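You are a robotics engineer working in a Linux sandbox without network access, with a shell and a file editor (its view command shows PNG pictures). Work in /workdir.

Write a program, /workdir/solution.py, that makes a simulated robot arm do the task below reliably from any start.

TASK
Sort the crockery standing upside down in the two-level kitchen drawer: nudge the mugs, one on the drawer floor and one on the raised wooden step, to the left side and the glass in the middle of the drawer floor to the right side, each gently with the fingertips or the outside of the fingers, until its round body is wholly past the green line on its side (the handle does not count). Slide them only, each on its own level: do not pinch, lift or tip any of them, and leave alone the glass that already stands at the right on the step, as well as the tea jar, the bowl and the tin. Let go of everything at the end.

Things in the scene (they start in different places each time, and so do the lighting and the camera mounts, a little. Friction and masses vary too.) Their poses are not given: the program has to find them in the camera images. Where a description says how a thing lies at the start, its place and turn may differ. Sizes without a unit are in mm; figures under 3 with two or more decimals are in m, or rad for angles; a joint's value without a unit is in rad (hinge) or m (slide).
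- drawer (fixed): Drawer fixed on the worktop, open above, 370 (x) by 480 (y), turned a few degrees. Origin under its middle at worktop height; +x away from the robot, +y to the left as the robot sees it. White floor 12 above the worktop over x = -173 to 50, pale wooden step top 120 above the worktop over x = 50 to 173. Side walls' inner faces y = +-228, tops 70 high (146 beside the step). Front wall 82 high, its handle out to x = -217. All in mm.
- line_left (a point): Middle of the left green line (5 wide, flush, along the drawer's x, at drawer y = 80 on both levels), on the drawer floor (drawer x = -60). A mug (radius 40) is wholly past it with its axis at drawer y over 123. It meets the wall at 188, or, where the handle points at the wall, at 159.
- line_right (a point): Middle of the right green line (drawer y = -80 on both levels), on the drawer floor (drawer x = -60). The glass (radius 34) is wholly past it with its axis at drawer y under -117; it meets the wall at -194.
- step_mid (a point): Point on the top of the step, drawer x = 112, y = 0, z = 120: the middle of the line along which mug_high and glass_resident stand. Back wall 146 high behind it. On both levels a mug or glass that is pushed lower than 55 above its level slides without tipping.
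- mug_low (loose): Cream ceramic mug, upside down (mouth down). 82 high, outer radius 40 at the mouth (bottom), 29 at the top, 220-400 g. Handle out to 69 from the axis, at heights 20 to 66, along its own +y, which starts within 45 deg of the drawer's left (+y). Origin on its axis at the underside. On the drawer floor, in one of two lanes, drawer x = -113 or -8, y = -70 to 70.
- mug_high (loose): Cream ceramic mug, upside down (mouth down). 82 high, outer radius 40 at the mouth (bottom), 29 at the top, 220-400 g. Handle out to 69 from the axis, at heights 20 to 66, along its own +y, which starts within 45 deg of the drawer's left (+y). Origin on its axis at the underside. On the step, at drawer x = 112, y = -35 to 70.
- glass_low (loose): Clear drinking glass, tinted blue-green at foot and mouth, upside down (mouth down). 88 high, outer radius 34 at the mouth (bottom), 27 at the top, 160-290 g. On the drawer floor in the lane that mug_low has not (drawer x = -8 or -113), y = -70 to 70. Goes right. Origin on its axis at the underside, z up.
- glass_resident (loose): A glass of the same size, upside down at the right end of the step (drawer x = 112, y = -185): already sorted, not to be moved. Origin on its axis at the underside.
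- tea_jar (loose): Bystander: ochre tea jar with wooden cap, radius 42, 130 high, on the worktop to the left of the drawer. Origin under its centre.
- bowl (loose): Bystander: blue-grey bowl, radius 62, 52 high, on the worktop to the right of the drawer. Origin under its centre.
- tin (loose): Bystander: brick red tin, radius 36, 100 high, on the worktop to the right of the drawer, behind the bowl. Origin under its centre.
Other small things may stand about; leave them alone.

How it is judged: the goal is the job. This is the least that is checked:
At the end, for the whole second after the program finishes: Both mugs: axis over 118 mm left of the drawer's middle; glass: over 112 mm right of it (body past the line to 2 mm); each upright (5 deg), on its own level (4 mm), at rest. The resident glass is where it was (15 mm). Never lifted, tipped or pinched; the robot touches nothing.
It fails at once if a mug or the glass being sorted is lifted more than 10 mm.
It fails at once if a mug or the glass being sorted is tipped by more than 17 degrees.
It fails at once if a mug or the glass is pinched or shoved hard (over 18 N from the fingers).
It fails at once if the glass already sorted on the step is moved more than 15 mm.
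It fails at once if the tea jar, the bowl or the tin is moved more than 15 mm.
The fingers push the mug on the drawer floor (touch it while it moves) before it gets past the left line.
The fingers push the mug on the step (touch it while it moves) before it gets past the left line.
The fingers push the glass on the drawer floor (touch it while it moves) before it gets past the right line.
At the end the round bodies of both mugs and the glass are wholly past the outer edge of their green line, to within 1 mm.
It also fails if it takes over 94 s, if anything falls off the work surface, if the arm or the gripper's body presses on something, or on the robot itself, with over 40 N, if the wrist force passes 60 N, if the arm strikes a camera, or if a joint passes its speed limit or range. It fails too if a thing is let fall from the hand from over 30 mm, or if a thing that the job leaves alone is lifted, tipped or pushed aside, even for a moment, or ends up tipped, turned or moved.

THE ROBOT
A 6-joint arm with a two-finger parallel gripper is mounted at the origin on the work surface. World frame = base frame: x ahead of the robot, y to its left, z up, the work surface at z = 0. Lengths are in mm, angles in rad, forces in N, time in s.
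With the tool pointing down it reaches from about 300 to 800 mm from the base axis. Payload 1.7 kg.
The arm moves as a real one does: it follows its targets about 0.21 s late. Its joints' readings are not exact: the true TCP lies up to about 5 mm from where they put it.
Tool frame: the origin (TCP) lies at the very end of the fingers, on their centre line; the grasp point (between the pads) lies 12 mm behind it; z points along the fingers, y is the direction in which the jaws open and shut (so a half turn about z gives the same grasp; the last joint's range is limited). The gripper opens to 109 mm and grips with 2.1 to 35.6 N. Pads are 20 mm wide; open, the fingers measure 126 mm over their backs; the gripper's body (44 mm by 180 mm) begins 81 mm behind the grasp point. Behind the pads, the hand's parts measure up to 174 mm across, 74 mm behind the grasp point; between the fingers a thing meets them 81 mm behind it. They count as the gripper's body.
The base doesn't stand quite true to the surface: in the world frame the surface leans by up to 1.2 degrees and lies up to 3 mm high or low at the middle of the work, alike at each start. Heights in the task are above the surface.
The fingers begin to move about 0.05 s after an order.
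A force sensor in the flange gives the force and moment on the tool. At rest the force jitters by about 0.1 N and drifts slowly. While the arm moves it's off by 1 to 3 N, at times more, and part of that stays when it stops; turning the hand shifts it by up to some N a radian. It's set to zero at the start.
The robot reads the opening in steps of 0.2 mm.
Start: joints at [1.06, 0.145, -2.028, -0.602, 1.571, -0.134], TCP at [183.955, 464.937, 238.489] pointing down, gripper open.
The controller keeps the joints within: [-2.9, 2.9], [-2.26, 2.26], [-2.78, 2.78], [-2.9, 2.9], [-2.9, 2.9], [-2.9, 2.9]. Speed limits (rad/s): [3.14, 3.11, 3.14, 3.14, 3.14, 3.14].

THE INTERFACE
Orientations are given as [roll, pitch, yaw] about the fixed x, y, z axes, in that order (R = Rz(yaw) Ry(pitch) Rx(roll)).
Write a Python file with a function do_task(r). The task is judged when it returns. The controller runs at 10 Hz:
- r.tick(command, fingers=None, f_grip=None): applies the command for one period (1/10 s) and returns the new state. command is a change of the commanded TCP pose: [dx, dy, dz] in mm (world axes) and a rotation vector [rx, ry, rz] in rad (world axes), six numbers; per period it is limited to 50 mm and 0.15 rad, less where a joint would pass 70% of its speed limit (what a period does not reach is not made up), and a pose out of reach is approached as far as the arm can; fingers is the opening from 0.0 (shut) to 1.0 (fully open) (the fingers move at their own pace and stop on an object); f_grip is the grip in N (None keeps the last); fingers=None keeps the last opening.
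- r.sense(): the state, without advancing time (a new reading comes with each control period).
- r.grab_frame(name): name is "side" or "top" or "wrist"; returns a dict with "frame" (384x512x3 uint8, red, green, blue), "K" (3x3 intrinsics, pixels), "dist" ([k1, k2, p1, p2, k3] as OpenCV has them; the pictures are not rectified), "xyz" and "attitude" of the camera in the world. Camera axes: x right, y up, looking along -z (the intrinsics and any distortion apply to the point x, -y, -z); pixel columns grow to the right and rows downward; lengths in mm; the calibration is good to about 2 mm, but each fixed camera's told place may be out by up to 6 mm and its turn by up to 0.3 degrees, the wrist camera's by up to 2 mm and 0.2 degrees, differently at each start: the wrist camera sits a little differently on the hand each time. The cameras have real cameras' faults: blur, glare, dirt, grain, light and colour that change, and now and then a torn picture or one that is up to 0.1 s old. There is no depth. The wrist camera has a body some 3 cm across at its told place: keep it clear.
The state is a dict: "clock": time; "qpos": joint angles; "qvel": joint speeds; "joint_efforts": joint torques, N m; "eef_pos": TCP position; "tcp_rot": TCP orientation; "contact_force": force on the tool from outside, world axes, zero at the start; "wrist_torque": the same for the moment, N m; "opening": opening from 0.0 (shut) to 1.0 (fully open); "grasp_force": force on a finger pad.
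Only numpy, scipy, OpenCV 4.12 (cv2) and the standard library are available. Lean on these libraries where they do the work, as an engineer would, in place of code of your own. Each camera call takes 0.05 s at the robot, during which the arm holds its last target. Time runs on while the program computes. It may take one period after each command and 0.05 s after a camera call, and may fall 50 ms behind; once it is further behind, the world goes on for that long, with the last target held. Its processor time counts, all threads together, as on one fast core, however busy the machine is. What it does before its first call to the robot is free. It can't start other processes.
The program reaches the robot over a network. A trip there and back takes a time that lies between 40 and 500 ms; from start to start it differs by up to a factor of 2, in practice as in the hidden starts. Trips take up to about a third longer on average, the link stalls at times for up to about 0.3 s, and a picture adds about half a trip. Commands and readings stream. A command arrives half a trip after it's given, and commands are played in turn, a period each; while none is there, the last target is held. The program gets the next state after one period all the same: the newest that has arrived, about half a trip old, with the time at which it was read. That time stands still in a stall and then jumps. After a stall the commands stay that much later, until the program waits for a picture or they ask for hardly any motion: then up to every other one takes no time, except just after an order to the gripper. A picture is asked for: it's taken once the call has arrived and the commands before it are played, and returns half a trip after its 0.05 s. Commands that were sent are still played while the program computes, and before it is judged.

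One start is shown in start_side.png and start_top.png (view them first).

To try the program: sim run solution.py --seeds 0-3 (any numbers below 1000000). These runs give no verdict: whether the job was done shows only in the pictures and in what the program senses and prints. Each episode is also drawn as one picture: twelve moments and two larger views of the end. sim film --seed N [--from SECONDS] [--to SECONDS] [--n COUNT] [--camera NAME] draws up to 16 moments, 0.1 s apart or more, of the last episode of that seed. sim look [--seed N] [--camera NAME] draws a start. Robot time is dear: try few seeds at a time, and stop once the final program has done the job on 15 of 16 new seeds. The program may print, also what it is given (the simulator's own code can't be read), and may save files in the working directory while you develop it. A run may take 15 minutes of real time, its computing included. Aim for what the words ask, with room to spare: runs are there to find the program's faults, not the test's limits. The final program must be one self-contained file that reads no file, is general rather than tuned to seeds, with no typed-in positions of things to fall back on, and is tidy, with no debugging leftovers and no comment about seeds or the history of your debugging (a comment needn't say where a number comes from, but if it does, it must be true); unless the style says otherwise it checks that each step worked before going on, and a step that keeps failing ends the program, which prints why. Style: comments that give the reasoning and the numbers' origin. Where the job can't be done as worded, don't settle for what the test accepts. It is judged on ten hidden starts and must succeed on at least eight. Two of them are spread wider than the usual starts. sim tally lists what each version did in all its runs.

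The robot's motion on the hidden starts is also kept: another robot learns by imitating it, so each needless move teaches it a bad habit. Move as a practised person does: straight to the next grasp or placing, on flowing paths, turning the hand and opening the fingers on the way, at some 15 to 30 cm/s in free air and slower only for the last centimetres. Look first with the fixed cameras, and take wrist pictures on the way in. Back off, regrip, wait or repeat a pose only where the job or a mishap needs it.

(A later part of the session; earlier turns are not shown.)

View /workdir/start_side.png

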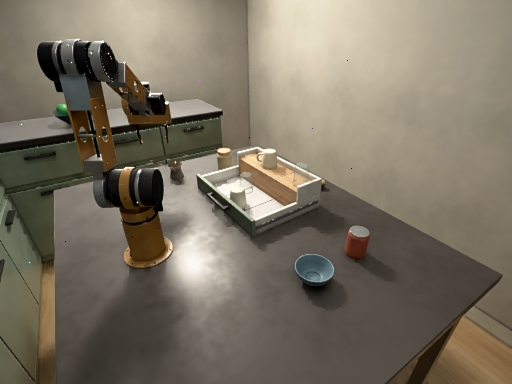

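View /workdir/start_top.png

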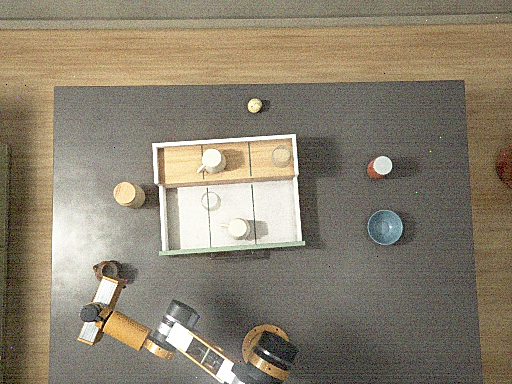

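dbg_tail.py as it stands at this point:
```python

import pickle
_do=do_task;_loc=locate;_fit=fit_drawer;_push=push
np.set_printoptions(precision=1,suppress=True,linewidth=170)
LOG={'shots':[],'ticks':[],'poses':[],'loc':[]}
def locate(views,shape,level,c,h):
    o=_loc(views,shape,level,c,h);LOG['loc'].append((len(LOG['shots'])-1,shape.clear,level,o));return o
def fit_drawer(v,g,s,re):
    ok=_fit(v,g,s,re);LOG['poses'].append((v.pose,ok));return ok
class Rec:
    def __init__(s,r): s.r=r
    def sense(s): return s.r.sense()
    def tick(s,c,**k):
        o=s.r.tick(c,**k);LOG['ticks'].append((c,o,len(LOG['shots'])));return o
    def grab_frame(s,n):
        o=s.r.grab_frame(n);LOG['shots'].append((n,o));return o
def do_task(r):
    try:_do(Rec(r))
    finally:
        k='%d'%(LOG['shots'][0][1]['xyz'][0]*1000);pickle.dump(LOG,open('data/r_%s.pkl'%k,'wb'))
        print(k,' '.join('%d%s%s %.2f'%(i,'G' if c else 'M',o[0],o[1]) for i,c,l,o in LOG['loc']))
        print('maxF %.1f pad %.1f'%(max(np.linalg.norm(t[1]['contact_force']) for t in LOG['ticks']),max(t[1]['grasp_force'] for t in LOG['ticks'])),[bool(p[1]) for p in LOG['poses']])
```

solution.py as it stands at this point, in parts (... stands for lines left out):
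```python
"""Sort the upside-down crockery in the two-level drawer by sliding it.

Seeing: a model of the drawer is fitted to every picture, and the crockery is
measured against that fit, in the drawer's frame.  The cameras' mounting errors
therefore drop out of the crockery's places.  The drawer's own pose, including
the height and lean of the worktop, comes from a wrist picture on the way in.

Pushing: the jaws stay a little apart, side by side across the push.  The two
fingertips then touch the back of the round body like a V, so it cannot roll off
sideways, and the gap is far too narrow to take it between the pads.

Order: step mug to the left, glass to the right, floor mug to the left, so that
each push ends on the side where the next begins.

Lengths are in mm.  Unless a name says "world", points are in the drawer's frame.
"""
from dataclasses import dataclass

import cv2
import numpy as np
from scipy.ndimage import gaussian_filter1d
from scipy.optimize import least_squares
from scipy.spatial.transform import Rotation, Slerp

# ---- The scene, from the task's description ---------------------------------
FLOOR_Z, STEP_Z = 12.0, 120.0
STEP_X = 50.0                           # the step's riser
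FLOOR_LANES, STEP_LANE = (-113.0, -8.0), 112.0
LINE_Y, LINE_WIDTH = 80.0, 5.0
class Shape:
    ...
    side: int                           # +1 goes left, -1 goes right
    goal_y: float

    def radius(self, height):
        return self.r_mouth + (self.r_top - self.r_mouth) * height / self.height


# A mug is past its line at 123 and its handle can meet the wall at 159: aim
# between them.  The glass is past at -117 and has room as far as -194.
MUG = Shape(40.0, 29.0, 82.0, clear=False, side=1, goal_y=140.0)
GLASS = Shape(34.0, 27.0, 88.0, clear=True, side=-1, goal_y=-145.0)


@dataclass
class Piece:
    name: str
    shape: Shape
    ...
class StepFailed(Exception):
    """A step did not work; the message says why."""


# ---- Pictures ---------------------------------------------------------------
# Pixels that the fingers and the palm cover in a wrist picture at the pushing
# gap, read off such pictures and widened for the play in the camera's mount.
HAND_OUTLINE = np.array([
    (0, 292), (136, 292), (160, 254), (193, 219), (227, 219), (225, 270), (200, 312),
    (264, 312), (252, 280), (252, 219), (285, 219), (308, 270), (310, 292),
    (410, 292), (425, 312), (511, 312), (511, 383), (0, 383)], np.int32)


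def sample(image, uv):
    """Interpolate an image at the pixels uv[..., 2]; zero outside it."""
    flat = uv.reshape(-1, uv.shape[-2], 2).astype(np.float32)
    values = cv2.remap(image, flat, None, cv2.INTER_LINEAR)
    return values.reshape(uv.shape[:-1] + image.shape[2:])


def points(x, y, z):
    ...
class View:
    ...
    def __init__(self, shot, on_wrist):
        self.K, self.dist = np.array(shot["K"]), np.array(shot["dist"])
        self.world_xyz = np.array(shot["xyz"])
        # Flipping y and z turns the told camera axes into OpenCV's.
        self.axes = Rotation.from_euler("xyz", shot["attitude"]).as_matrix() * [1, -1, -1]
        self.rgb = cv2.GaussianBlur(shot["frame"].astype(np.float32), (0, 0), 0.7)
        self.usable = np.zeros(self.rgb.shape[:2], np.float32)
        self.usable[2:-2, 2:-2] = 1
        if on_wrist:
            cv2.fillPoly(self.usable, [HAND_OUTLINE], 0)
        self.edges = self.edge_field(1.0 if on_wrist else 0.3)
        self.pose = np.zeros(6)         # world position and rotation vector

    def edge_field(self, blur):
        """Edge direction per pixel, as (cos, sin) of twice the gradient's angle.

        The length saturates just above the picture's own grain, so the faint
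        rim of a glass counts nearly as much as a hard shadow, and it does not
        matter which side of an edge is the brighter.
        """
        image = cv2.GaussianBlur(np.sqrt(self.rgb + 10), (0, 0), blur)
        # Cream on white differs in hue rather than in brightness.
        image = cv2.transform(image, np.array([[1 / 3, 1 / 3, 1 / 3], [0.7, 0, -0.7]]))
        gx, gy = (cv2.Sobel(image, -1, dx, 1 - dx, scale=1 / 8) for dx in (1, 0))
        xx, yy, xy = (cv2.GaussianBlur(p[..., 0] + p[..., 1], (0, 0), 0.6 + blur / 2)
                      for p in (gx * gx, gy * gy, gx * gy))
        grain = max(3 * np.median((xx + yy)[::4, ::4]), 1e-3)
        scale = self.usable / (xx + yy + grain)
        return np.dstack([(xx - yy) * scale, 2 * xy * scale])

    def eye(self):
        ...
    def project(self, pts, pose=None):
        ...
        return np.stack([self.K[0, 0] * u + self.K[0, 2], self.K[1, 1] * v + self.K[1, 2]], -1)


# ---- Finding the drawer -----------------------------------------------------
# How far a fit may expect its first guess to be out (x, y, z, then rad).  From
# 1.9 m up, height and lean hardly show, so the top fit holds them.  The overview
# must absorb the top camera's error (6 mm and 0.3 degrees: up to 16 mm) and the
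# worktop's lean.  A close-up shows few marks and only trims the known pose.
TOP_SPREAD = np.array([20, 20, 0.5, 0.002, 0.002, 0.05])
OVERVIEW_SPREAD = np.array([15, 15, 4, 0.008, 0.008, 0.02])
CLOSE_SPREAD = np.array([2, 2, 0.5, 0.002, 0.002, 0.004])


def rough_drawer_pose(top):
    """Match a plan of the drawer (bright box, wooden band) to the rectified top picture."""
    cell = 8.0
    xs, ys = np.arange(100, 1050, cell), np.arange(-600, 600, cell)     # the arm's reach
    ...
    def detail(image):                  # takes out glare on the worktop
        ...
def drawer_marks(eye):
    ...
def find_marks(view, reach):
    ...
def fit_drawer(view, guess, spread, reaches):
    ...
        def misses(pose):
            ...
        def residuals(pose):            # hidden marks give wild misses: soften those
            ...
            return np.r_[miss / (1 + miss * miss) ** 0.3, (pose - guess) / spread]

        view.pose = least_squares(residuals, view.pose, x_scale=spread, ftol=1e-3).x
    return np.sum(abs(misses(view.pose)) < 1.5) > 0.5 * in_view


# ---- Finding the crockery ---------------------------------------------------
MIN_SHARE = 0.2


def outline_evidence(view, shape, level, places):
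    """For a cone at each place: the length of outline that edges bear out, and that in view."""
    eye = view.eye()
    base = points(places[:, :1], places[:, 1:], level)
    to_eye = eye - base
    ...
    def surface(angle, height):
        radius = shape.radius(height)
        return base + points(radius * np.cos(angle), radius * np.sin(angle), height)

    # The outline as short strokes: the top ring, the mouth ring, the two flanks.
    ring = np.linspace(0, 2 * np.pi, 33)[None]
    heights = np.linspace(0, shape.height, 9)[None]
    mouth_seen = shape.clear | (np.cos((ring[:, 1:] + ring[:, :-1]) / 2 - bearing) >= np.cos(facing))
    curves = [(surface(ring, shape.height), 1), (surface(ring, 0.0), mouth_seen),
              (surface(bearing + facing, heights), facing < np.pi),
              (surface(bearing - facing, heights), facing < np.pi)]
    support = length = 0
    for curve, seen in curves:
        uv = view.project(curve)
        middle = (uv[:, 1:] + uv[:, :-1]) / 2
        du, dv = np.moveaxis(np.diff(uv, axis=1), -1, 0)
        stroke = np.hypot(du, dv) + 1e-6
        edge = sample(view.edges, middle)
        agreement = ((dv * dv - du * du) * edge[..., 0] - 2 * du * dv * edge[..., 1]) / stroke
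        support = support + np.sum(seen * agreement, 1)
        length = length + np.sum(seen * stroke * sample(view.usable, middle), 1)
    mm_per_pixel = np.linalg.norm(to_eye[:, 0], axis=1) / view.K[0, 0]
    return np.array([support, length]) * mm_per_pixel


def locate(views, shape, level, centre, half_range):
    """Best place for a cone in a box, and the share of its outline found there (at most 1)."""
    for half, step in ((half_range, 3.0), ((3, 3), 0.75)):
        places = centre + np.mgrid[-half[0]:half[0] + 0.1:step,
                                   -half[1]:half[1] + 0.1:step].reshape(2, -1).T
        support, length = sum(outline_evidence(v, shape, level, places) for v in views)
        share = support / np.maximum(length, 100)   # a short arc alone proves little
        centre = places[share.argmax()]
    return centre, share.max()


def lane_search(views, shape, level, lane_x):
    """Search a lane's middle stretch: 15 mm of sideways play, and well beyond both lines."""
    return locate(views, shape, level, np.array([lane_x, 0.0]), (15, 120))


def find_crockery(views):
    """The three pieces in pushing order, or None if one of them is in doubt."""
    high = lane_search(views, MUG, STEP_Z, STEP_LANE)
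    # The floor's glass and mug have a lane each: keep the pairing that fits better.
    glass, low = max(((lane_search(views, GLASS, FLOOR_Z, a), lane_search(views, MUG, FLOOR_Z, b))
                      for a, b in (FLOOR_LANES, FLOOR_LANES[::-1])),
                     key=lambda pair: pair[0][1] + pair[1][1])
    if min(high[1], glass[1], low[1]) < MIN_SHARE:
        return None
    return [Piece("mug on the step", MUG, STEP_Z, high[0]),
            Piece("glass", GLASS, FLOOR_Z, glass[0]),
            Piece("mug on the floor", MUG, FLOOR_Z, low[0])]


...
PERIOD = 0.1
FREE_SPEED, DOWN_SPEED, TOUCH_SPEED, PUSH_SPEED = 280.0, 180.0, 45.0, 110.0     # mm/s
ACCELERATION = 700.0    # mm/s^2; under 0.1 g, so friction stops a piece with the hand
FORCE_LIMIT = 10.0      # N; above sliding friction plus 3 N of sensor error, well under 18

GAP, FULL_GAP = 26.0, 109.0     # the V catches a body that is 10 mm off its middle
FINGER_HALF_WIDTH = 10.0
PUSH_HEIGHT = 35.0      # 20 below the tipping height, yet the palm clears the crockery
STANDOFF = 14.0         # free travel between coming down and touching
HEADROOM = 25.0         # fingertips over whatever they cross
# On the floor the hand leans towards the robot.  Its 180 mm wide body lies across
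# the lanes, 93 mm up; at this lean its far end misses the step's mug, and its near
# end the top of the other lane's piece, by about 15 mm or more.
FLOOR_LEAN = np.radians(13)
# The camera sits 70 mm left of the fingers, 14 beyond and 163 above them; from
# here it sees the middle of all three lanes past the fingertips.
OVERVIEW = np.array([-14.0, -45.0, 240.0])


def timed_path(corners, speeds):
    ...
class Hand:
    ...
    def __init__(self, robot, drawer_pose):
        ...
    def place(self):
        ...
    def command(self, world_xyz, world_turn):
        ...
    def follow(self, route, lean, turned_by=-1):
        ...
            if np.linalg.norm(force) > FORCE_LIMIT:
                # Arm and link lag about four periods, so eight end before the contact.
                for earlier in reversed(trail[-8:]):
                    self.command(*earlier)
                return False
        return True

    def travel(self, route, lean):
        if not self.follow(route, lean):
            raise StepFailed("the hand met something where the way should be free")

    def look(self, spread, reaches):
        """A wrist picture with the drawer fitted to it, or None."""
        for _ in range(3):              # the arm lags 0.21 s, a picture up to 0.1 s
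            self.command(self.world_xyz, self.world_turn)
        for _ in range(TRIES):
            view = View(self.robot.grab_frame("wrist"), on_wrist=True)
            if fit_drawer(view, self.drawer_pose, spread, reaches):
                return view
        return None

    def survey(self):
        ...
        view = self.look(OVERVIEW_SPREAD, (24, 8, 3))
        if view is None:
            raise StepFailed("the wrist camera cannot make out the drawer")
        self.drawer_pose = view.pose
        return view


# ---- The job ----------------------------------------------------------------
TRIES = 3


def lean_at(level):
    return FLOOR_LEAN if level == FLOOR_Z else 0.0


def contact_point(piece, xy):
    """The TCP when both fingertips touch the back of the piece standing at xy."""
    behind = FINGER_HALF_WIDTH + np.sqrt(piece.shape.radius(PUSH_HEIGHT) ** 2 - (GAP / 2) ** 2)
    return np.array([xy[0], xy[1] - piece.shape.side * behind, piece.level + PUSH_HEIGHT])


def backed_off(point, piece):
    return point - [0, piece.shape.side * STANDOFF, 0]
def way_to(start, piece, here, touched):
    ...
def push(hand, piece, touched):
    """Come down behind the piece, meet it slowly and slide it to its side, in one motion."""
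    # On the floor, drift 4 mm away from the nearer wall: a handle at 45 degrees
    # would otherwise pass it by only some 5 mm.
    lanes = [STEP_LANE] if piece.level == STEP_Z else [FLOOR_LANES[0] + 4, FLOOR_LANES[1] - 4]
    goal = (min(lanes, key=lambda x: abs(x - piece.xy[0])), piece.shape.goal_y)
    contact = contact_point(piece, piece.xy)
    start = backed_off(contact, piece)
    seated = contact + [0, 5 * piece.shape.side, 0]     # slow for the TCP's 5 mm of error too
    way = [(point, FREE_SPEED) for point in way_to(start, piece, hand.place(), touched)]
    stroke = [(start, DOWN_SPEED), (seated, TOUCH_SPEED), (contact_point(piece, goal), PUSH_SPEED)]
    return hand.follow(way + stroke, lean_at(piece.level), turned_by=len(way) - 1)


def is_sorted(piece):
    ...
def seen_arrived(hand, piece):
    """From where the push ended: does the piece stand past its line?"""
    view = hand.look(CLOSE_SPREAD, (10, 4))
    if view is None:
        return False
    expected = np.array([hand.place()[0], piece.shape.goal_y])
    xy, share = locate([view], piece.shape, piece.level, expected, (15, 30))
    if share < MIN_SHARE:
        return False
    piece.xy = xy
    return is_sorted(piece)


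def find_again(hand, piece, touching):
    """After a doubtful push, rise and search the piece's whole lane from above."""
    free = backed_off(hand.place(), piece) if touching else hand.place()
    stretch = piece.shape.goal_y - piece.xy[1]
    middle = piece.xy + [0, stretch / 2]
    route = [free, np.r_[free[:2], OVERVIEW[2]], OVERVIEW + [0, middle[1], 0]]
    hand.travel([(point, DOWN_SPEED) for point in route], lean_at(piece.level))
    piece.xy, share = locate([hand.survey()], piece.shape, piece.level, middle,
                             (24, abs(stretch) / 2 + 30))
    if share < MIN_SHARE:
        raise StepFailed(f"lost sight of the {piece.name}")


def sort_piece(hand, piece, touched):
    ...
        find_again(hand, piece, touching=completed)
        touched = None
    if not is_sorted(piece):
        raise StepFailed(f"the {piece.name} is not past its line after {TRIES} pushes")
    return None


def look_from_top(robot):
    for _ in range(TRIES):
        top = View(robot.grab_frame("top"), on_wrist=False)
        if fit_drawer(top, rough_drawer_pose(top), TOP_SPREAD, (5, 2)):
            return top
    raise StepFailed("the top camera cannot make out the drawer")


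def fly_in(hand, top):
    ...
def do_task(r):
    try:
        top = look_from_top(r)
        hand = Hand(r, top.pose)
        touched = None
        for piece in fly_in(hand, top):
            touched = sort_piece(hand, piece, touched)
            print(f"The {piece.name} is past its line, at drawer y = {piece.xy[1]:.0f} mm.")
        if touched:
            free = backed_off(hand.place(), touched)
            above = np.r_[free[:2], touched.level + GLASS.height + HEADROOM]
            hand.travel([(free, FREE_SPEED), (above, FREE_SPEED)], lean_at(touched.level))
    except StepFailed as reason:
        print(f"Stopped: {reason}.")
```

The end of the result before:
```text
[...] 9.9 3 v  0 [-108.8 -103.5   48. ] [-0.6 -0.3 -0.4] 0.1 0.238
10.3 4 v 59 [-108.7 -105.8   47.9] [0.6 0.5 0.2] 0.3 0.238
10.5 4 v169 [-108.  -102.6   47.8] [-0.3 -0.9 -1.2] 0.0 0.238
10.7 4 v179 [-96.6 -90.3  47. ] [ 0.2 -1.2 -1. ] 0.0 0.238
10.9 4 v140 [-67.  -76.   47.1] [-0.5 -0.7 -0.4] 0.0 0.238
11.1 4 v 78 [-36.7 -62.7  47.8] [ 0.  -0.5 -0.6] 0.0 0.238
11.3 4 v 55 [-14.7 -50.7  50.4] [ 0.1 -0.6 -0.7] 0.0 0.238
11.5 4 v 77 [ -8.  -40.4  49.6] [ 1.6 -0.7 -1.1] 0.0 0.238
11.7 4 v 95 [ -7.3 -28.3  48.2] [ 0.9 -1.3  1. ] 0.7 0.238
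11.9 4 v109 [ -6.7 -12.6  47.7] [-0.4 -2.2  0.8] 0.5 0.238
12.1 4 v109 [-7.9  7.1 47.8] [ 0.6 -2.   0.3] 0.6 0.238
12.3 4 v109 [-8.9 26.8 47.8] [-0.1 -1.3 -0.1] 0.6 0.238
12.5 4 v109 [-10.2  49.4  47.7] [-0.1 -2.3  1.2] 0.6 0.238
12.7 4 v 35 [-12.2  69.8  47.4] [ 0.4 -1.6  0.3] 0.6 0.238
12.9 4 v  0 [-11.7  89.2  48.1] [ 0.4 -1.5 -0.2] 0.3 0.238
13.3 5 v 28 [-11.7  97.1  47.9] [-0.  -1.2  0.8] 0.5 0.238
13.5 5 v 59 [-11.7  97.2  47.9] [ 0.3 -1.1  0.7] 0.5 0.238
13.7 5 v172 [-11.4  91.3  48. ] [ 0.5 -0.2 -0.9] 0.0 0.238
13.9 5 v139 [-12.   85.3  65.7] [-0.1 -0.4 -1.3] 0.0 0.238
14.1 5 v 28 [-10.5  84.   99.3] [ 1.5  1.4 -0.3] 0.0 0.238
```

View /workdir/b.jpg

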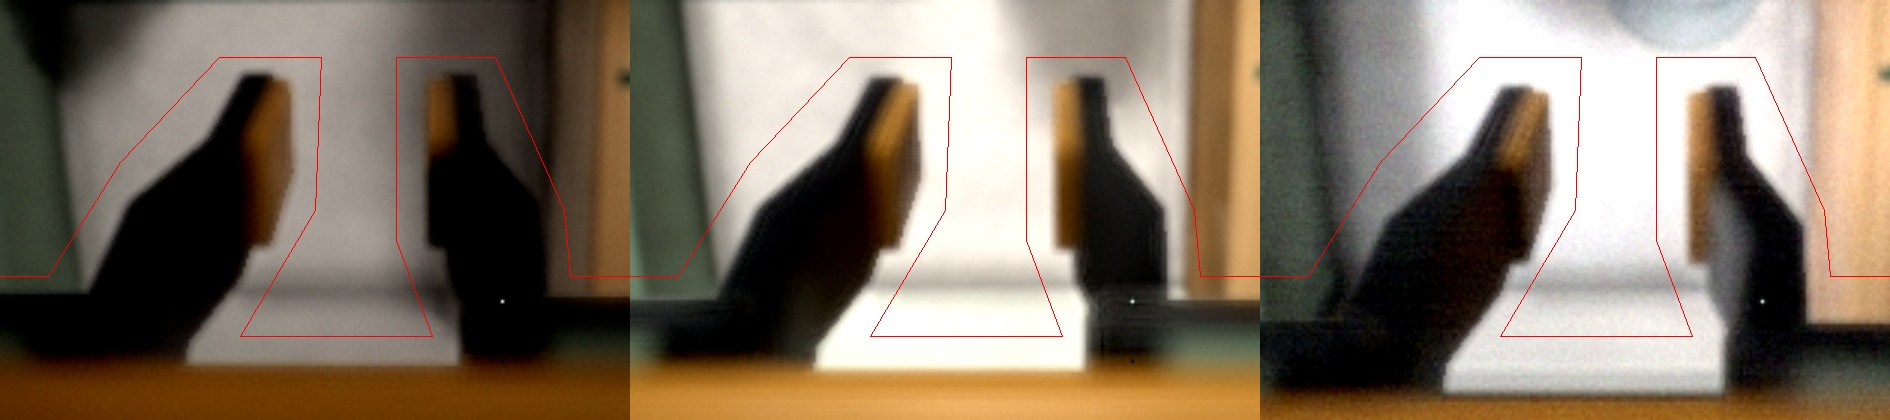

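```bash
cd /workdir; python3 - <<'E'
s=open('solution.py').read()
def rep(a,b):
    global s
    assert a in s,a
    s=s.replace(a,b)
def between(a,b,new):
    global s
    i=s.index(a);j=s.index(b,i);s=s[:i]+new+s[j:]
rep("import dataclass\n","import dataclass\nfrom functools import cached_property\n")
between("Seeing: a model","Pushing:",'''Seeing: a model of the drawer is fitted to the top picture and to a wrist picture
taken on the way in, and the crockery is measured against those fits, so the
cameras' mounting errors drop out of its places.  Either picture can be washed
out, so their evidence is pooled.  The hand steers by the wrist picture's drawer
pose, which includes the worktop's height and lean.  A close-up at the end of
each push checks it.

''')
between("    (0, 292), (136","\n\ndef sample",'''    (0, 292), (136, 292), (160, 254), (193, 219), (225, 219), (223, 270), (194, 316),
    (266, 316), (254, 280), (254, 219), (285, 219), (308, 270), (310, 292),
    (410, 292), (425, 312), (511, 312), (511, 383), (0, 383)], np.int32)
''')
rep("        self.edges = self.edge_field(1.0 if on_wrist else 0.3)\n","        self.blur = 1.0 if on_wrist else 0.3    # from the top a glass is only 20 pixels wide\n")
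rep('''    def edge_field(self, blur):
        """Edge direction per pixel, as (cos, sin) of twice the gradient's angle.
''','''    @cached_property
    def edges(self):
        """Per pixel: cos and sin of twice the gradient's angle, and whether it counts.
''')
rep('''brighter.
        """
        image = cv2.GaussianBlur(np.sqrt(self.rgb + 10), (0, 0), blur)''','''brighter.  Use once the pose is set.
        """
        counts = self.usable.copy()
        for x0, x1, z in ((-173, STEP_X, FLOOR_Z), (STEP_X, 173, STEP_Z)):
            for y in (LINE_Y, -LINE_Y):         # a green line would pass for part of a rim
                sides = [self.project(points(np.linspace(x0, x1, 12), y + dy, z))
                         for dy in (-1.5 * LINE_WIDTH, 1.5 * LINE_WIDTH)]
                band = np.vstack([sides[0], sides[1][::-1]])
                cv2.fillPoly(counts, [np.rint(band).astype(np.int32)], 0)
        image = cv2.GaussianBlur(np.sqrt(self.rgb + 10), (0, 0), self.blur)''')
rep("0.6 + blur / 2","0.6 + self.blur / 2")
rep("scale = self.usable / (xx","scale = counts / (xx")
rep("2 * xy * scale])","2 * xy * scale, counts])")
rep("sample(view.usable, middle), 1)","edge[..., 2], 1)")
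rep("# worktop's lean.  A close-up shows few marks and only trims the known pose.\n","# worktop's lean.\n")
between("CLOSE_SPREAD = ","\n\ndef rough","")
rep('''def locate(views, shape, level, centre, half_range):
    """Best place for a cone in a box, and the share of its outline found there (at most 1)."""
''','''def locate(views, shape, level, centre, half_range, least_outline=250):
    """Best place for a cone in a box, and the share of its outline found there (at most 1).

    A short arc proves little, so the share is of at least `least_outline` mm per
    view; the default is the rim of a mug's mouth.
    """
''')
rep("np.maximum(length, 100)   # a short arc alone proves little","np.maximum(length, least_outline * len(views))")
rep("15 mm of sideways play","12 mm of sideways play");rep("(15, 120))","(12, 120))")
rep('''# On the floor the hand leans towards the robot.  Its 180 mm wide body lies across
# the lanes, 93 mm up; at this lean its far end misses the step's mug, and its near
# end the top of the other lane's piece, by about 15 mm or more.
FLOOR_LEAN''','''# In the lane beside the riser the hand leans towards the robot.  Its 180 mm wide body
# lies across the lanes, 93 mm up; at this lean its far end misses the step's mug,
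# and its near end the top of the other lane's piece, by about 15 mm or more.
RISER_LEAN''')
between("    def look(self","\n\n# ---- The job",'''    def look(self, wait):
        """A wrist picture after `wait` periods, in which the lagging arm catches up."""
        for _ in range(wait):
            self.command(self.world_xyz, self.world_turn)
        view = View(self.robot.grab_frame("wrist"), on_wrist=True)
        view.pose = self.drawer_pose
        return view

    def survey(self):
        """Look from overview height, and steer by that picture's drawer pose from now on."""
        for wait in (3, 0, 0):          # the arm lags 0.21 s, and a picture up to 0.1 s
            view = self.look(wait)
            if fit_drawer(view, self.drawer_pose, OVERVIEW_SPREAD, (24, 8, 3)):
                self.drawer_pose = view.pose
                return view
        raise StepFailed("the wrist camera cannot make out the drawer")
''')
between("def lean_at","\n\ndef contact_point",'''def lean_for(piece):
    """Lean only beside the riser: nearer the robot it would crowd the wrist against the base."""
    return RISER_LEAN if np.mean(FLOOR_LANES) < piece.xy[0] < STEP_X else 0.0
''')
rep("lean_at(piece.level)","lean_for(piece)");rep("lean_at(touched.level)","lean_for(touched)")
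between("    # On the floor, drift","    goal = (min",'''    # Drift 4 mm away from the lane's wall: a handle at 45 degrees would otherwise
    # pass it by only some 5 mm.
    lanes = (FLOOR_LANES[0] + 4, FLOOR_LANES[1] - 4, STEP_LANE - 4)
''')
between("    view = hand.look(CLOSE","\n\ndef find_again",'''    expected = np.array([hand.place()[0], piece.shape.goal_y])
    # A mug is right under the camera and shows its top ring, 180 mm long.  The
    # glass is behind the fingers, and only about 60 mm of rim show between them.
    least_outline = 60 if piece.shape.clear else 180
    for wait in (2, 0):                 # a second picture in case the first is torn
        xy, share = locate([hand.look(wait)], piece.shape, piece.level, expected, (9, 15),
                           least_outline)
        if share > MIN_SHARE:
            piece.xy = xy
            return is_sorted(piece)
    return False
''')
open('solution.py','w').write(s)
t=open('dbg_tail.py').read()
t=t.replace("level,c,h)","level,c,h,*a)").replace("LOG['poses'].append((v.pose,ok))","LOG['poses'][-1]=(v.pose,ok)").replace("LOG['shots'].append((n,o));","LOG['shots'].append((n,o));LOG['poses'].append((LOG['poses'] or [0])[-1]);")
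t=t.replace(",[bool(p[1]) for p in LOG['poses']])",",len(LOG['poses']),all(p[1] for p in LOG['poses']),LOG['poses'][-1][0]*[1,1,1,57.3,57.3,57.3],'q',np.abs([t[1]['qpos'] for t in LOG['ticks']]).max(0).round(2).tolist())")
open('dbg_tail.py','w').write(t)
E
cat solution.py dbg_tail.py > dbg.py; sim run dbg.py --seeds 5-14 | grep -v -e "is past its" -e printed: | sed 's/(forces.*limit)//'
```

```text
seed 5: ran (16.05 s)
  peaks : {'wrist_N': 2.2, 'joint_speed': 0.47}
    299781 1M[115.  60.] 0.72 1G[-115.2  -15.8] 0.35 1M[-11.8  70.5] 0.38 1G[-11.8  69.8] 0.53 1M[-117.5  -18. ] 0.46 2M[111. 143.] 0.62 3G[ -12.8 -138.2] 0.46 4M[-105.2  143.8] 0.59
    maxF 3.7 pad 0.7 5 True [578.6 -30.6  -0.7   0.5  -0.6  -2.9] q [1.06, 0.86, 2.39, 1.67, 1.66, 1.9]
seed 6: ran (14.52 s)
  peaks : {'wrist_N': 2.83, 'joint_speed': 0.47}
    326930 1M[115.8  50.2] 0.61 1G[-108.5   20.2] 0.41 1M[ -8.8 -54. ] 0.24 1G[ -7.2 -52.5] 0.32 1M[-111.5   19.5] 0.52 2M[108.  141.5] 0.47 3G[ -12.8 -141.2] 0.66 4M[-109.  137.] 0.58
    maxF 3.6 pad 0.9 5 True [548.2 -31.5   1.9   0.4  -0.4  -1.5] q [1.06, 0.83, 2.49, 1.73, 1.67, 1.95]
seed 7: ran (15.97 s, 0.05 s of it while the program computed)
  peaks : {'wrist_N': 1.93, 'joint_speed': 0.5}
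    286677 1M[109.8  18.8] 0.61 1G[-114.5   52.5] 0.66 1M[-6.5 -5.2] 0.55 1G[-6.5 -6. ] 0.45 1M[-116.8   52.5] 0.59 2M[107.3 141.5] 0.69 3G[-110.5 -142.8] 0.70 4M[ -8.2 136.2] 0.45
    maxF 4.4 pad 0.7 5 True [562.4 121.1   2.6   0.4  -0.4  -3.5] q [1.06, 0.83, 2.5, 1.85, 1.58, 1.62]
seed 8: ran (15.01 s, 0.06 s of it while the program computed)
  peaks : {'wrist_N': 1.71, 'joint_speed': 0.48}
    321745 1M[107.5  51. ] 0.69 1G[-107.8  -15.8] 0.52 1M[-10.2  -3.8] 0.71 1G[-11.8  -2.2] 0.81 1M[-111.5  -12.8] 0.62 2M[108.  137.8] 0.51 3G[ -13.5 -142.8] 0.62 4M[-108.2  137. ] 0.51
    maxF 3.9 pad 0.6 5 True [556.4 105.3   2.5   0.4  -0.5   4. ] q [1.06, 0.85, 2.44, 1.72, 1.63, 1.78]
seed 9: ran (14.57 s, 0.06 s of it while the program computed)
  peaks : {'wrist_N': 1.33, 'joint_speed': 0.48}
    300094 1M[115.   68.2] 0.51 1G[-110.    55.5] 0.35 1M[-13.2  -8.2] 0.22 1G[-11.8  -7.5] 0.35 1M[-112.2   58.5] 0.46 2M[111.8 145.2] 0.55 3G[ -17.3 -144.2] 0.33 4M[-103.7  142.2] 0.55
    maxF 2.9 pad 0.7 5 True [588.9   7.3   1.7   0.7  -0.4   3.9] q [1.06, 0.86, 2.35, 1.63, 1.67, 1.95]
seed 10: ran (15.05 s, 0.06 s of it while the program computed)
  peaks : {'wrist_N': 1.23, 'joint_speed': 0.46}
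    326494 1M[113.5  52.5] 0.70 1G[-111.5  -50.2] 0.55 1M[-10.2  65.2] 0.65 1G[-8.8 61.5] 0.61 1M[-113.8  -54. ] 0.44 2M[108.  137.8] 0.63 3G[-111.3 -142.8] 0.61 4M[-14.3 137. ] 0.44
    maxF 2.9 pad 0.4 5 True [ 526.1 -109.3   -1.6    0.5   -0.3   -4.6] q [1.06, 0.8, 2.49, 1.8, 1.66, 2.12]
seed 11: ran (15.59 s, 0.06 s of it while the program computed)
  peaks : {'wrist_N': 2.2, 'joint_speed': 0.46}
    296648 1M[109.  -19.5] 0.52 1G[-113.8   57.8] 0.35 1M[-5.8 15.8] 0.32 1G[-8. 18.] 0.38 1M[-116.    58.5] 0.42 2M[109.5 136.2] 0.59 3G[ -11.3 -147.2] 0.49 4M[-103.   137.8] 0.51
    maxF 3.2 pad 0.6 5 True [544.9  46.3   0.7   0.5  -0.6  -6.4] q [1.06, 0.85, 2.5, 1.81, 1.62, 1.71]
seed 12: ran (15.0 s, 0.06 s of it while the program computed)
  peaks : {'wrist_N': 1.24, 'joint_speed': 0.48}
    309400 1M[107.5   9.8] 0.66 1G[-115.2  -37.5] 0.48 1M[-5.8 51. ] 0.90 1G[-6.5 51. ] 0.80 1M[-115.2  -42. ] 0.30 2M[111.7 141.5] 0.68 3G[-114.2 -142.8] 0.58 4M[ -7.5 139.2] 0.81
    maxF 3.4 pad 0.5 5 True [606.3  52.4   2.8   0.5  -0.4  -4.4] q [1.06, 0.86, 2.34, 1.69, 1.6, 1.73]
seed 13: ran (15.68 s)
  peaks : {'wrist_N': 2.37, 'joint_speed': 0.48}
    324001 1M[109.8  51.8] 0.69 1G[-115.2   62.2] 0.48 1M[-5.8 69. ] 0.68 1G[-4.2 65.2] 0.49 1M[-117.5   62.2] 0.34 2M[111.  141.5] 0.62 3G[-112.  -142.8] 0.57 4M[ -9.  138.5] 0.51
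    maxF 4.0 pad 1.0 5 True [591.   94.3   3.2   0.6  -0.4  -3.2] q [1.06, 0.85, 2.4, 1.74, 1.59, 1.67]
seed 14: ran (15.63 s)
  peaks : {'wrist_N': 3.15, 'joint_speed': 0.46}
    320935 1M[113.5   8.2] 0.67 1G[-111.5    8.2] 0.42 1M[-9.5 12. ] 0.40 1G[-10.2  10.5] 0.62 1M[-113.8    6. ] 0.52 2M[109.5 141.5] 0.51 3G[ -17.2 -142.8] 0.42 4M[-107.5  138.5] 0.43
    maxF 2.8 pad 0.8 5 True [604.4 -62.6   0.8   0.5  -0.3   5. ] q [1.06, 0.88, 2.3, 1.57, 1.69, 2.07]
seed 5 drawn, picture: /workdir/pics/film_23_5.png
seed 6 drawn, picture: /workdir/pics/film_23_6.png
seed 7 drawn, picture: /workdir/pics/film_23_7.png
seed 8 drawn, picture: /workdir/pics/film_23_8.png
seed 9 drawn, picture: /workdir/pics/film_23_9.png
seed 10 drawn, picture: /workdir/pics/film_23_10.png
seed 11 drawn, picture: /workdir/pics/film_23_11.png
seed 12 drawn, picture: /workdir/pics/film_23_12.png
seed 13 drawn, picture: /workdir/pics/film_23_13.png
seed 14 drawn, picture: /workdir/pics/film_23_14.png
10 run
```

```bash
cd /workdir; cat > t4.py <<'E'
import pickle,glob,numpy as np,cv2
from solution import *
from dataclasses import replace
np.set_printoptions(precision=2,suppress=True,linewidth=190)
S={}
for f in sorted(glob.glob('data/r_*')):
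    L=pickle.load(open(f,'rb'));V=[]
    for (n,sh),(p,ok) in zip(L['shots'],L['poses']):
        v=View(sh,n=='wrist');v.pose=p;V.append(v)
    P=find_crockery(V[:2]);o=[]
    for p in P:
        pl=np.array([min((-113,-8,112),key=lambda x:abs(x-p.xy[0])),0])+np.mgrid[-15:16:3,-120:121:3].reshape(2,-1).T
        s,l=sum(outline_evidence(v,p.shape,p.level,pl) for v in V[:2]);sh=s/np.maximum(l,500)
        o.append('%.2f/%.2f'%(sh.max(),sh[np.linalg.norm(pl-p.xy,axis=1)>18].max()))
    w=[]
    for v in V[:2]:
        q=[]
        for p in P[1:]:
            g=np.mgrid[-18:19:6,-18:19:6]
            c=np.mean(sample(v.rgb,v.project(points(p.xy[0]+g[0],p.xy[1]+g[1],p.level+p.shape.height))),(0,1));q.append((c[0]-c[2])/c.mean())
        w.append(q[1]-q[0])
    print(f,o,np.array(w))
    for rt in (27,28,29,30,31,32):
        for rm in (39,40,41):
            m=replace(MUG,r_top=rt,r_mouth=rm)
            S.setdefault((rt,rm),[]).append([locate([V[2]],m,120,np.array([108,140]),(6,6),180)[1],locate([V[4]],m,12,np.array([P[2].xy[0],140]),(12,6),180)[1]]+[locate([v],m,p.level,p.xy,(6,6))[1] for v in V[:2] for p in (P[0],P[2])])
for k in S:print(k,np.mean(S[k],0))
E
python3 t4.py; python3 -c "
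import cv2,numpy as np
T=[cv2.resize(cv2.imread('pics/film_23_%d.png'%s)[760:1000,740:1080],None,fx=1.3,fy=1.3) for s in range(6,15)]
cv2.imwrite('b.jpg',np.vstack([np.hstack(T[i:i+3]) for i in (0,3,6)]))"
```

View /workdir/b.jpg

```text
data/r_286677.pkl ['0.61/0.21', '0.63/0.17', '0.54/0.24'] [0.03 0.2 ]
data/r_290795.pkl ['0.67/0.17', '0.60/0.15', '0.61/0.33'] [0.04 0.13]
data/r_296648.pkl ['0.51/0.26', '0.38/0.20', '0.39/0.18'] [0.   0.11]
data/r_299781.pkl ['0.72/0.28', '0.51/0.25', '0.45/0.21'] [0.05 0.11]
data/r_300094.pkl ['0.50/0.19', '0.34/0.15', '0.45/0.11'] [-0.01  0.11]
data/r_309400.pkl ['0.66/0.14', '0.46/0.18', '0.90/0.36'] [-0.01  0.23]
data/r_320935.pkl ['0.64/0.14', '0.61/0.18', '0.52/0.16'] [0.03 0.16]
data/r_321745.pkl ['0.69/0.21', '0.80/0.28', '0.60/0.48'] [0.05 0.09]
data/r_324001.pkl ['0.69/0.18', '0.47/0.18', '0.67/0.30'] [0.03 0.18]
data/r_326494.pkl ['0.67/0.23', '0.54/0.10', '0.64/0.36'] [0.   0.14]
data/r_326930.pkl ['0.60/0.20', '0.31/0.11', '0.50/0.14'] [0.06 0.14]
(27, 39) [0.45 0.43 0.66 0.48 0.54 0.64]
(27, 40) [0.47 0.44 0.65 0.48 0.55 0.65]
(27, 41) [0.48 0.44 0.64 0.47 0.56 0.65]
(28, 39) [0.53 0.48 0.67 0.48 0.6  0.67]
(28, 40) [0.52 0.49 0.66 0.48 0.61 0.67]
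(28, 41) [0.52 0.51 0.65 0.47 0.62 0.68]
(29, 39) [0.61 0.56 0.67 0.48 0.63 0.67]
(29, 40) [0.6  0.54 0.66 0.48 0.64 0.68]
(29, 41) [0.58 0.54 0.65 0.47 0.65 0.69]
(30, 39) [0.66 0.62 0.67 0.47 0.63 0.67]
(30, 40) [0.64 0.6  0.66 0.47 0.65 0.68]
(30, 41) [0.63 0.58 0.65 0.46 0.65 0.68]
(31, 39) [0.71 0.64 0.66 0.47 0.6  0.66]
(31, 40) [0.68 0.62 0.66 0.46 0.61 0.66]
(31, 41) [0.64 0.6  0.64 0.46 0.62 0.66]
(32, 39) [0.66 0.59 0.65 0.47 0.56 0.63]
(32, 40) [0.64 0.58 0.65 0.46 0.58 0.63]
(32, 41) [0.61 0.57 0.63 0.45 0.59 0.62]
```

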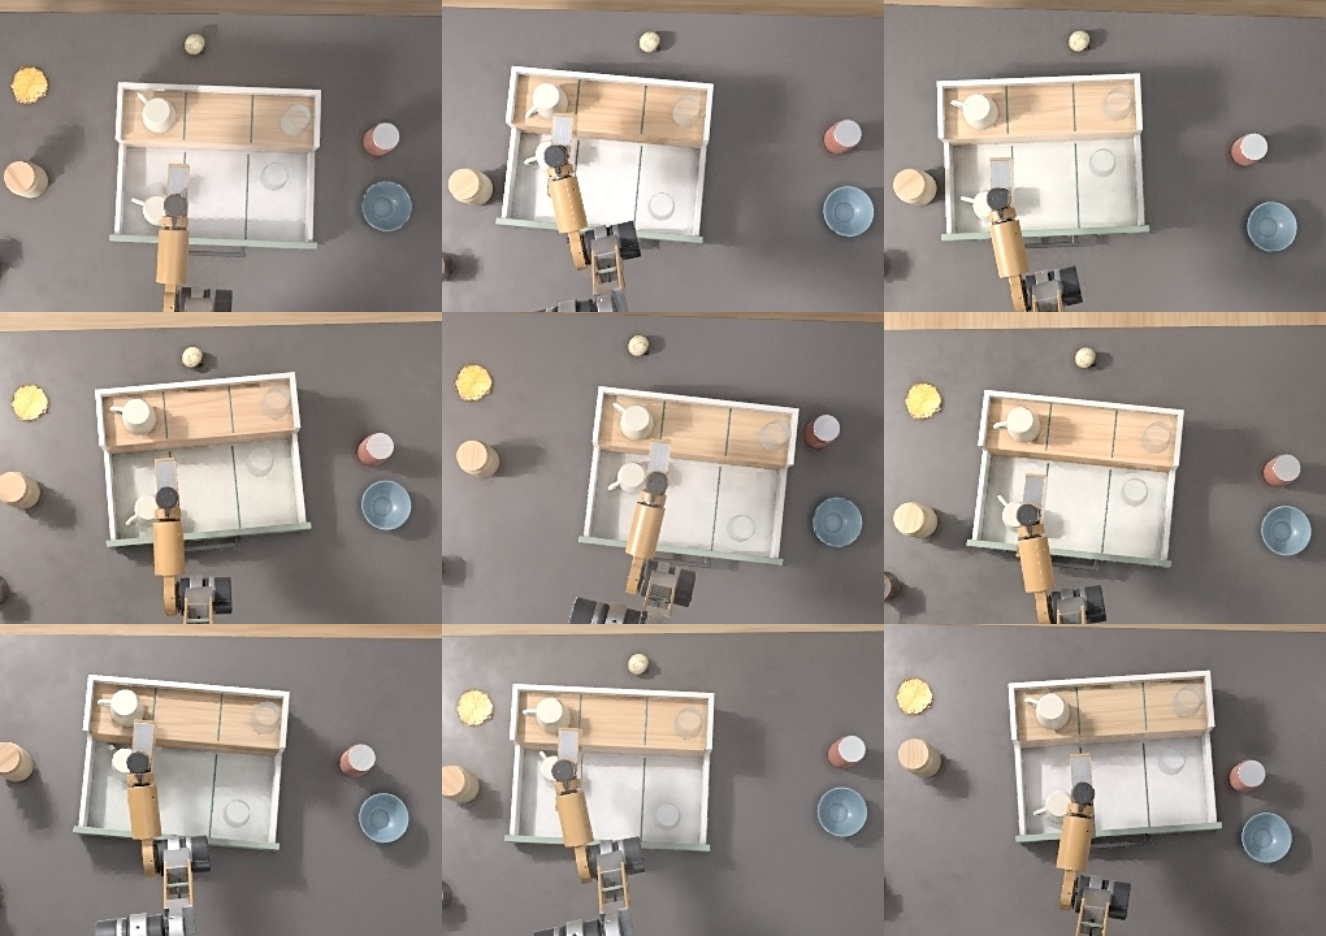

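```bash
cd /workdir; python3 - <<'E'
s=open('solution.py').read()
def rep(a,b):
    global s
    assert a in s,a
    s=s.replace(a,b)
def between(a,b,new):
    global s
    i=s.index(a);j=s.index(b,i);s=s[:i]+new+s[j:]
rep('''as far as -194.
MUG = Shape(40.0, 29.0,''','''as far as -194.
# The mug's top is given as radius 29; 30.5 fits its outline in wrist pictures better.
MUG = Shape(40.0, 30.5,''')
rep("MIN_SHARE = 0.2\n","MIN_SHARE = 0.22        # in trial pictures even a washed-out glass showed 0.3 of its outline\n")
rep('''def find_crockery''','''def warmth(views, shape, xy):
    """Red minus blue, relative to brightness, on top of a floor piece, summed over the views."""
    dx, dy = np.mgrid[-18:19:6, -18:19:6]
    patch = points(xy[0] + dx, xy[1] + dy, FLOOR_Z + shape.height)
    colours = [sample(view.rgb, view.project(patch)).mean((0, 1)) for view in views]
    return sum((rgb[0] - rgb[2]) / (rgb.mean() + 1) for rgb in colours)


def find_crockery''')
between("    # The floor's glass and mug have","    if min(high",'''    # The floor's glass and mug have a lane each.  Their outlines are much alike, so
    # colour has a say too: in wrist pictures the cream mug is about 0.1 to 0.2 warmer.
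    pairings = [(lane_search(views, GLASS, FLOOR_Z, a), lane_search(views, MUG, FLOOR_Z, b))
                for a, b in (FLOOR_LANES, FLOOR_LANES[::-1])]

    def merit(pairing):
        (glass_xy, glass_share), (mug_xy, mug_share) = pairing
        warmer = warmth(views, MUG, mug_xy) - warmth(views, GLASS, glass_xy)
        return glass_share + mug_share + 1.5 * np.clip(warmer, -0.15, 0.15)

    glass, low = max(pairings, key=merit)
''')
rep("    def travel(self, route, lean):\n",'    def travel(self, route, lean):\n        """Follow a route through free air."""\n')
rep("def look_from_top(robot):\n",'def look_from_top(robot):\n    """A top picture with the drawer fitted to it, taken before the arm covers it."""\n')
open('solution.py','w').write(s)
E
cat solution.py dbg_tail.py > dbg.py
cat dbg.py - > miss.py <<'E'
_done=set()
def push(hand,piece,touched):
    if piece.name not in _done and piece.name!='mug on the floor':
        _done.add(piece.name)
        return _push(hand,Piece(piece.name,piece.shape,piece.level,np.array([piece.xy[0],piece.shape.goal_y-8*piece.shape.side])),touched)
    return _push(hand,piece,touched)
E
sim run dbg.py --seeds 0-2 | sed 's/(forces.*limit)//'; sim run miss.py --seeds 7| sed 's/(forces.*limit)//'
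```

```text
seed 0: ran (14.89 s, 0.07 s of it while the program computed)
  peaks : {'wrist_N': 2.35, 'joint_speed': 0.3}
  printed:
    The mug on the step is past its line, at drawer y = 140 mm.
    The push of the glass was not confirmed.
    Stopped: lost sight of the glass.
    307423 1M[106.8  42. ] 0.65 1G[-111.5   57.8] 0.35 1M[-8.  61.5] 0.51 1G[-6.5 51.8] 0.51 1M[-110.    60.8] 0.32 2M[110.2 140. ] 0.43 3G[-107.5 -142. ] 0.05 4G[-100. -145.] 0.06 5G[-109.2 -148. ] 0.18
    maxF 3.5 pad 0.9 6 True [526.7  -2.3   1.7   0.5  -0.5  -6.4] q [1.06, 0.63, 2.54, 1.6, 1.58, 1.86]
seed 1: ran (17.19 s, 0.06 s of it while the program computed)
  peaks : {'wrist_N': 1.6, 'joint_speed': 0.31}
  printed:
    The mug on the step is past its line, at drawer y = 139 mm.
    The glass is past its line, at drawer y = -142 mm.
    The mug on the floor is past its line, at drawer y = 139 mm.
    289763 1M[113.5  -3.8] 0.72 1G[-114.5   -9. ] 0.60 1M[ -8.  -68.2] 0.72 1G[ -7.2 -63.8] 0.55 1M[-113.8  -11.2] 0.37 2M[110.3 139.2] 0.69 3G[-112.8 -142. ] 0.66 4M[-10.5 139.2] 0.65
    maxF 4.1 pad 0.5 5 True [548.9 -62.8   0.    0.4  -0.4   6.3] q [1.06, 0.84, 2.48, 1.79, 1.71, 2.2]
seed 2: ran (16.02 s, 0.07 s of it while the program computed)
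  peaks : {'wrist_N': 2.36, 'joint_speed': 0.49}
  printed:
    The mug on the step is past its line, at drawer y = 136 mm.
    The glass is past its line, at drawer y = -142 mm.
    The mug on the floor is past its line, at drawer y = 137 mm.
    301153 1M[112.8   9.8] 0.62 1G[-112.2   31.5] 0.54 1M[-12.5  24.8] 0.55 1G[-10.2  21. ] 0.52 1M[-113.    34.5] 0.43 2M[108.7 135.5] 0.62 3G[-107.5 -142. ] 0.67 4M[ -9. 137.] 0.58
    maxF 3.3 pad 0.7 5 True [583.2  62.2   1.5   0.6  -0.4  -5.5] q [1.06, 0.84, 2.44, 1.79, 1.6, 1.7]
seed 0 drawn, picture: /workdir/pics/film_26_0.png
seed 1 drawn, picture: /workdir/pics/film_26_1.png
seed 2 drawn, picture: /workdir/pics/film_26_2.png
3 run
seed 7: ran (26.3 s)
  peaks : {'wrist_N': 2.1, 'joint_speed': 0.5}
  printed:
    The push of the mug on the step was not confirmed.
    The mug on the step is past its line, at drawer y = 142 mm.
    The push of the glass was not confirmed.
    The glass is past its line, at drawer y = -143 mm.
    The mug on the floor is past its line, at drawer y = 138 mm.
    286677 1M[110.5  18. ] 0.61 1G[-114.5   52.5] 0.66 1M[-8.8 -5.2] 0.53 1G[-6.5 -6. ] 0.45 1M[-115.2   52.5] 0.53 2M[108. 158.] 0.22 3M[108. 158.] 0.21 4M[112.   19.5] 0.57 5M[108.8 142.2] 0.63 6G[ -97. -157.] 0.17 7G[-117.3 -154. ] 0.02 8G[-114.5   53. ] 0.63 9G[-110.5 -142.8] 0.68 10M[-11.3 138.5] 0.52
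    maxF 3.4 pad 0.7 11 True [562.5 121.1   2.5   0.3  -0.6  -3.6] q [1.06, 0.83, 2.5, 1.86, 1.58, 1.62]
seed 7 drawn, picture: /workdir/pics/film_27_7.png
1 run
```

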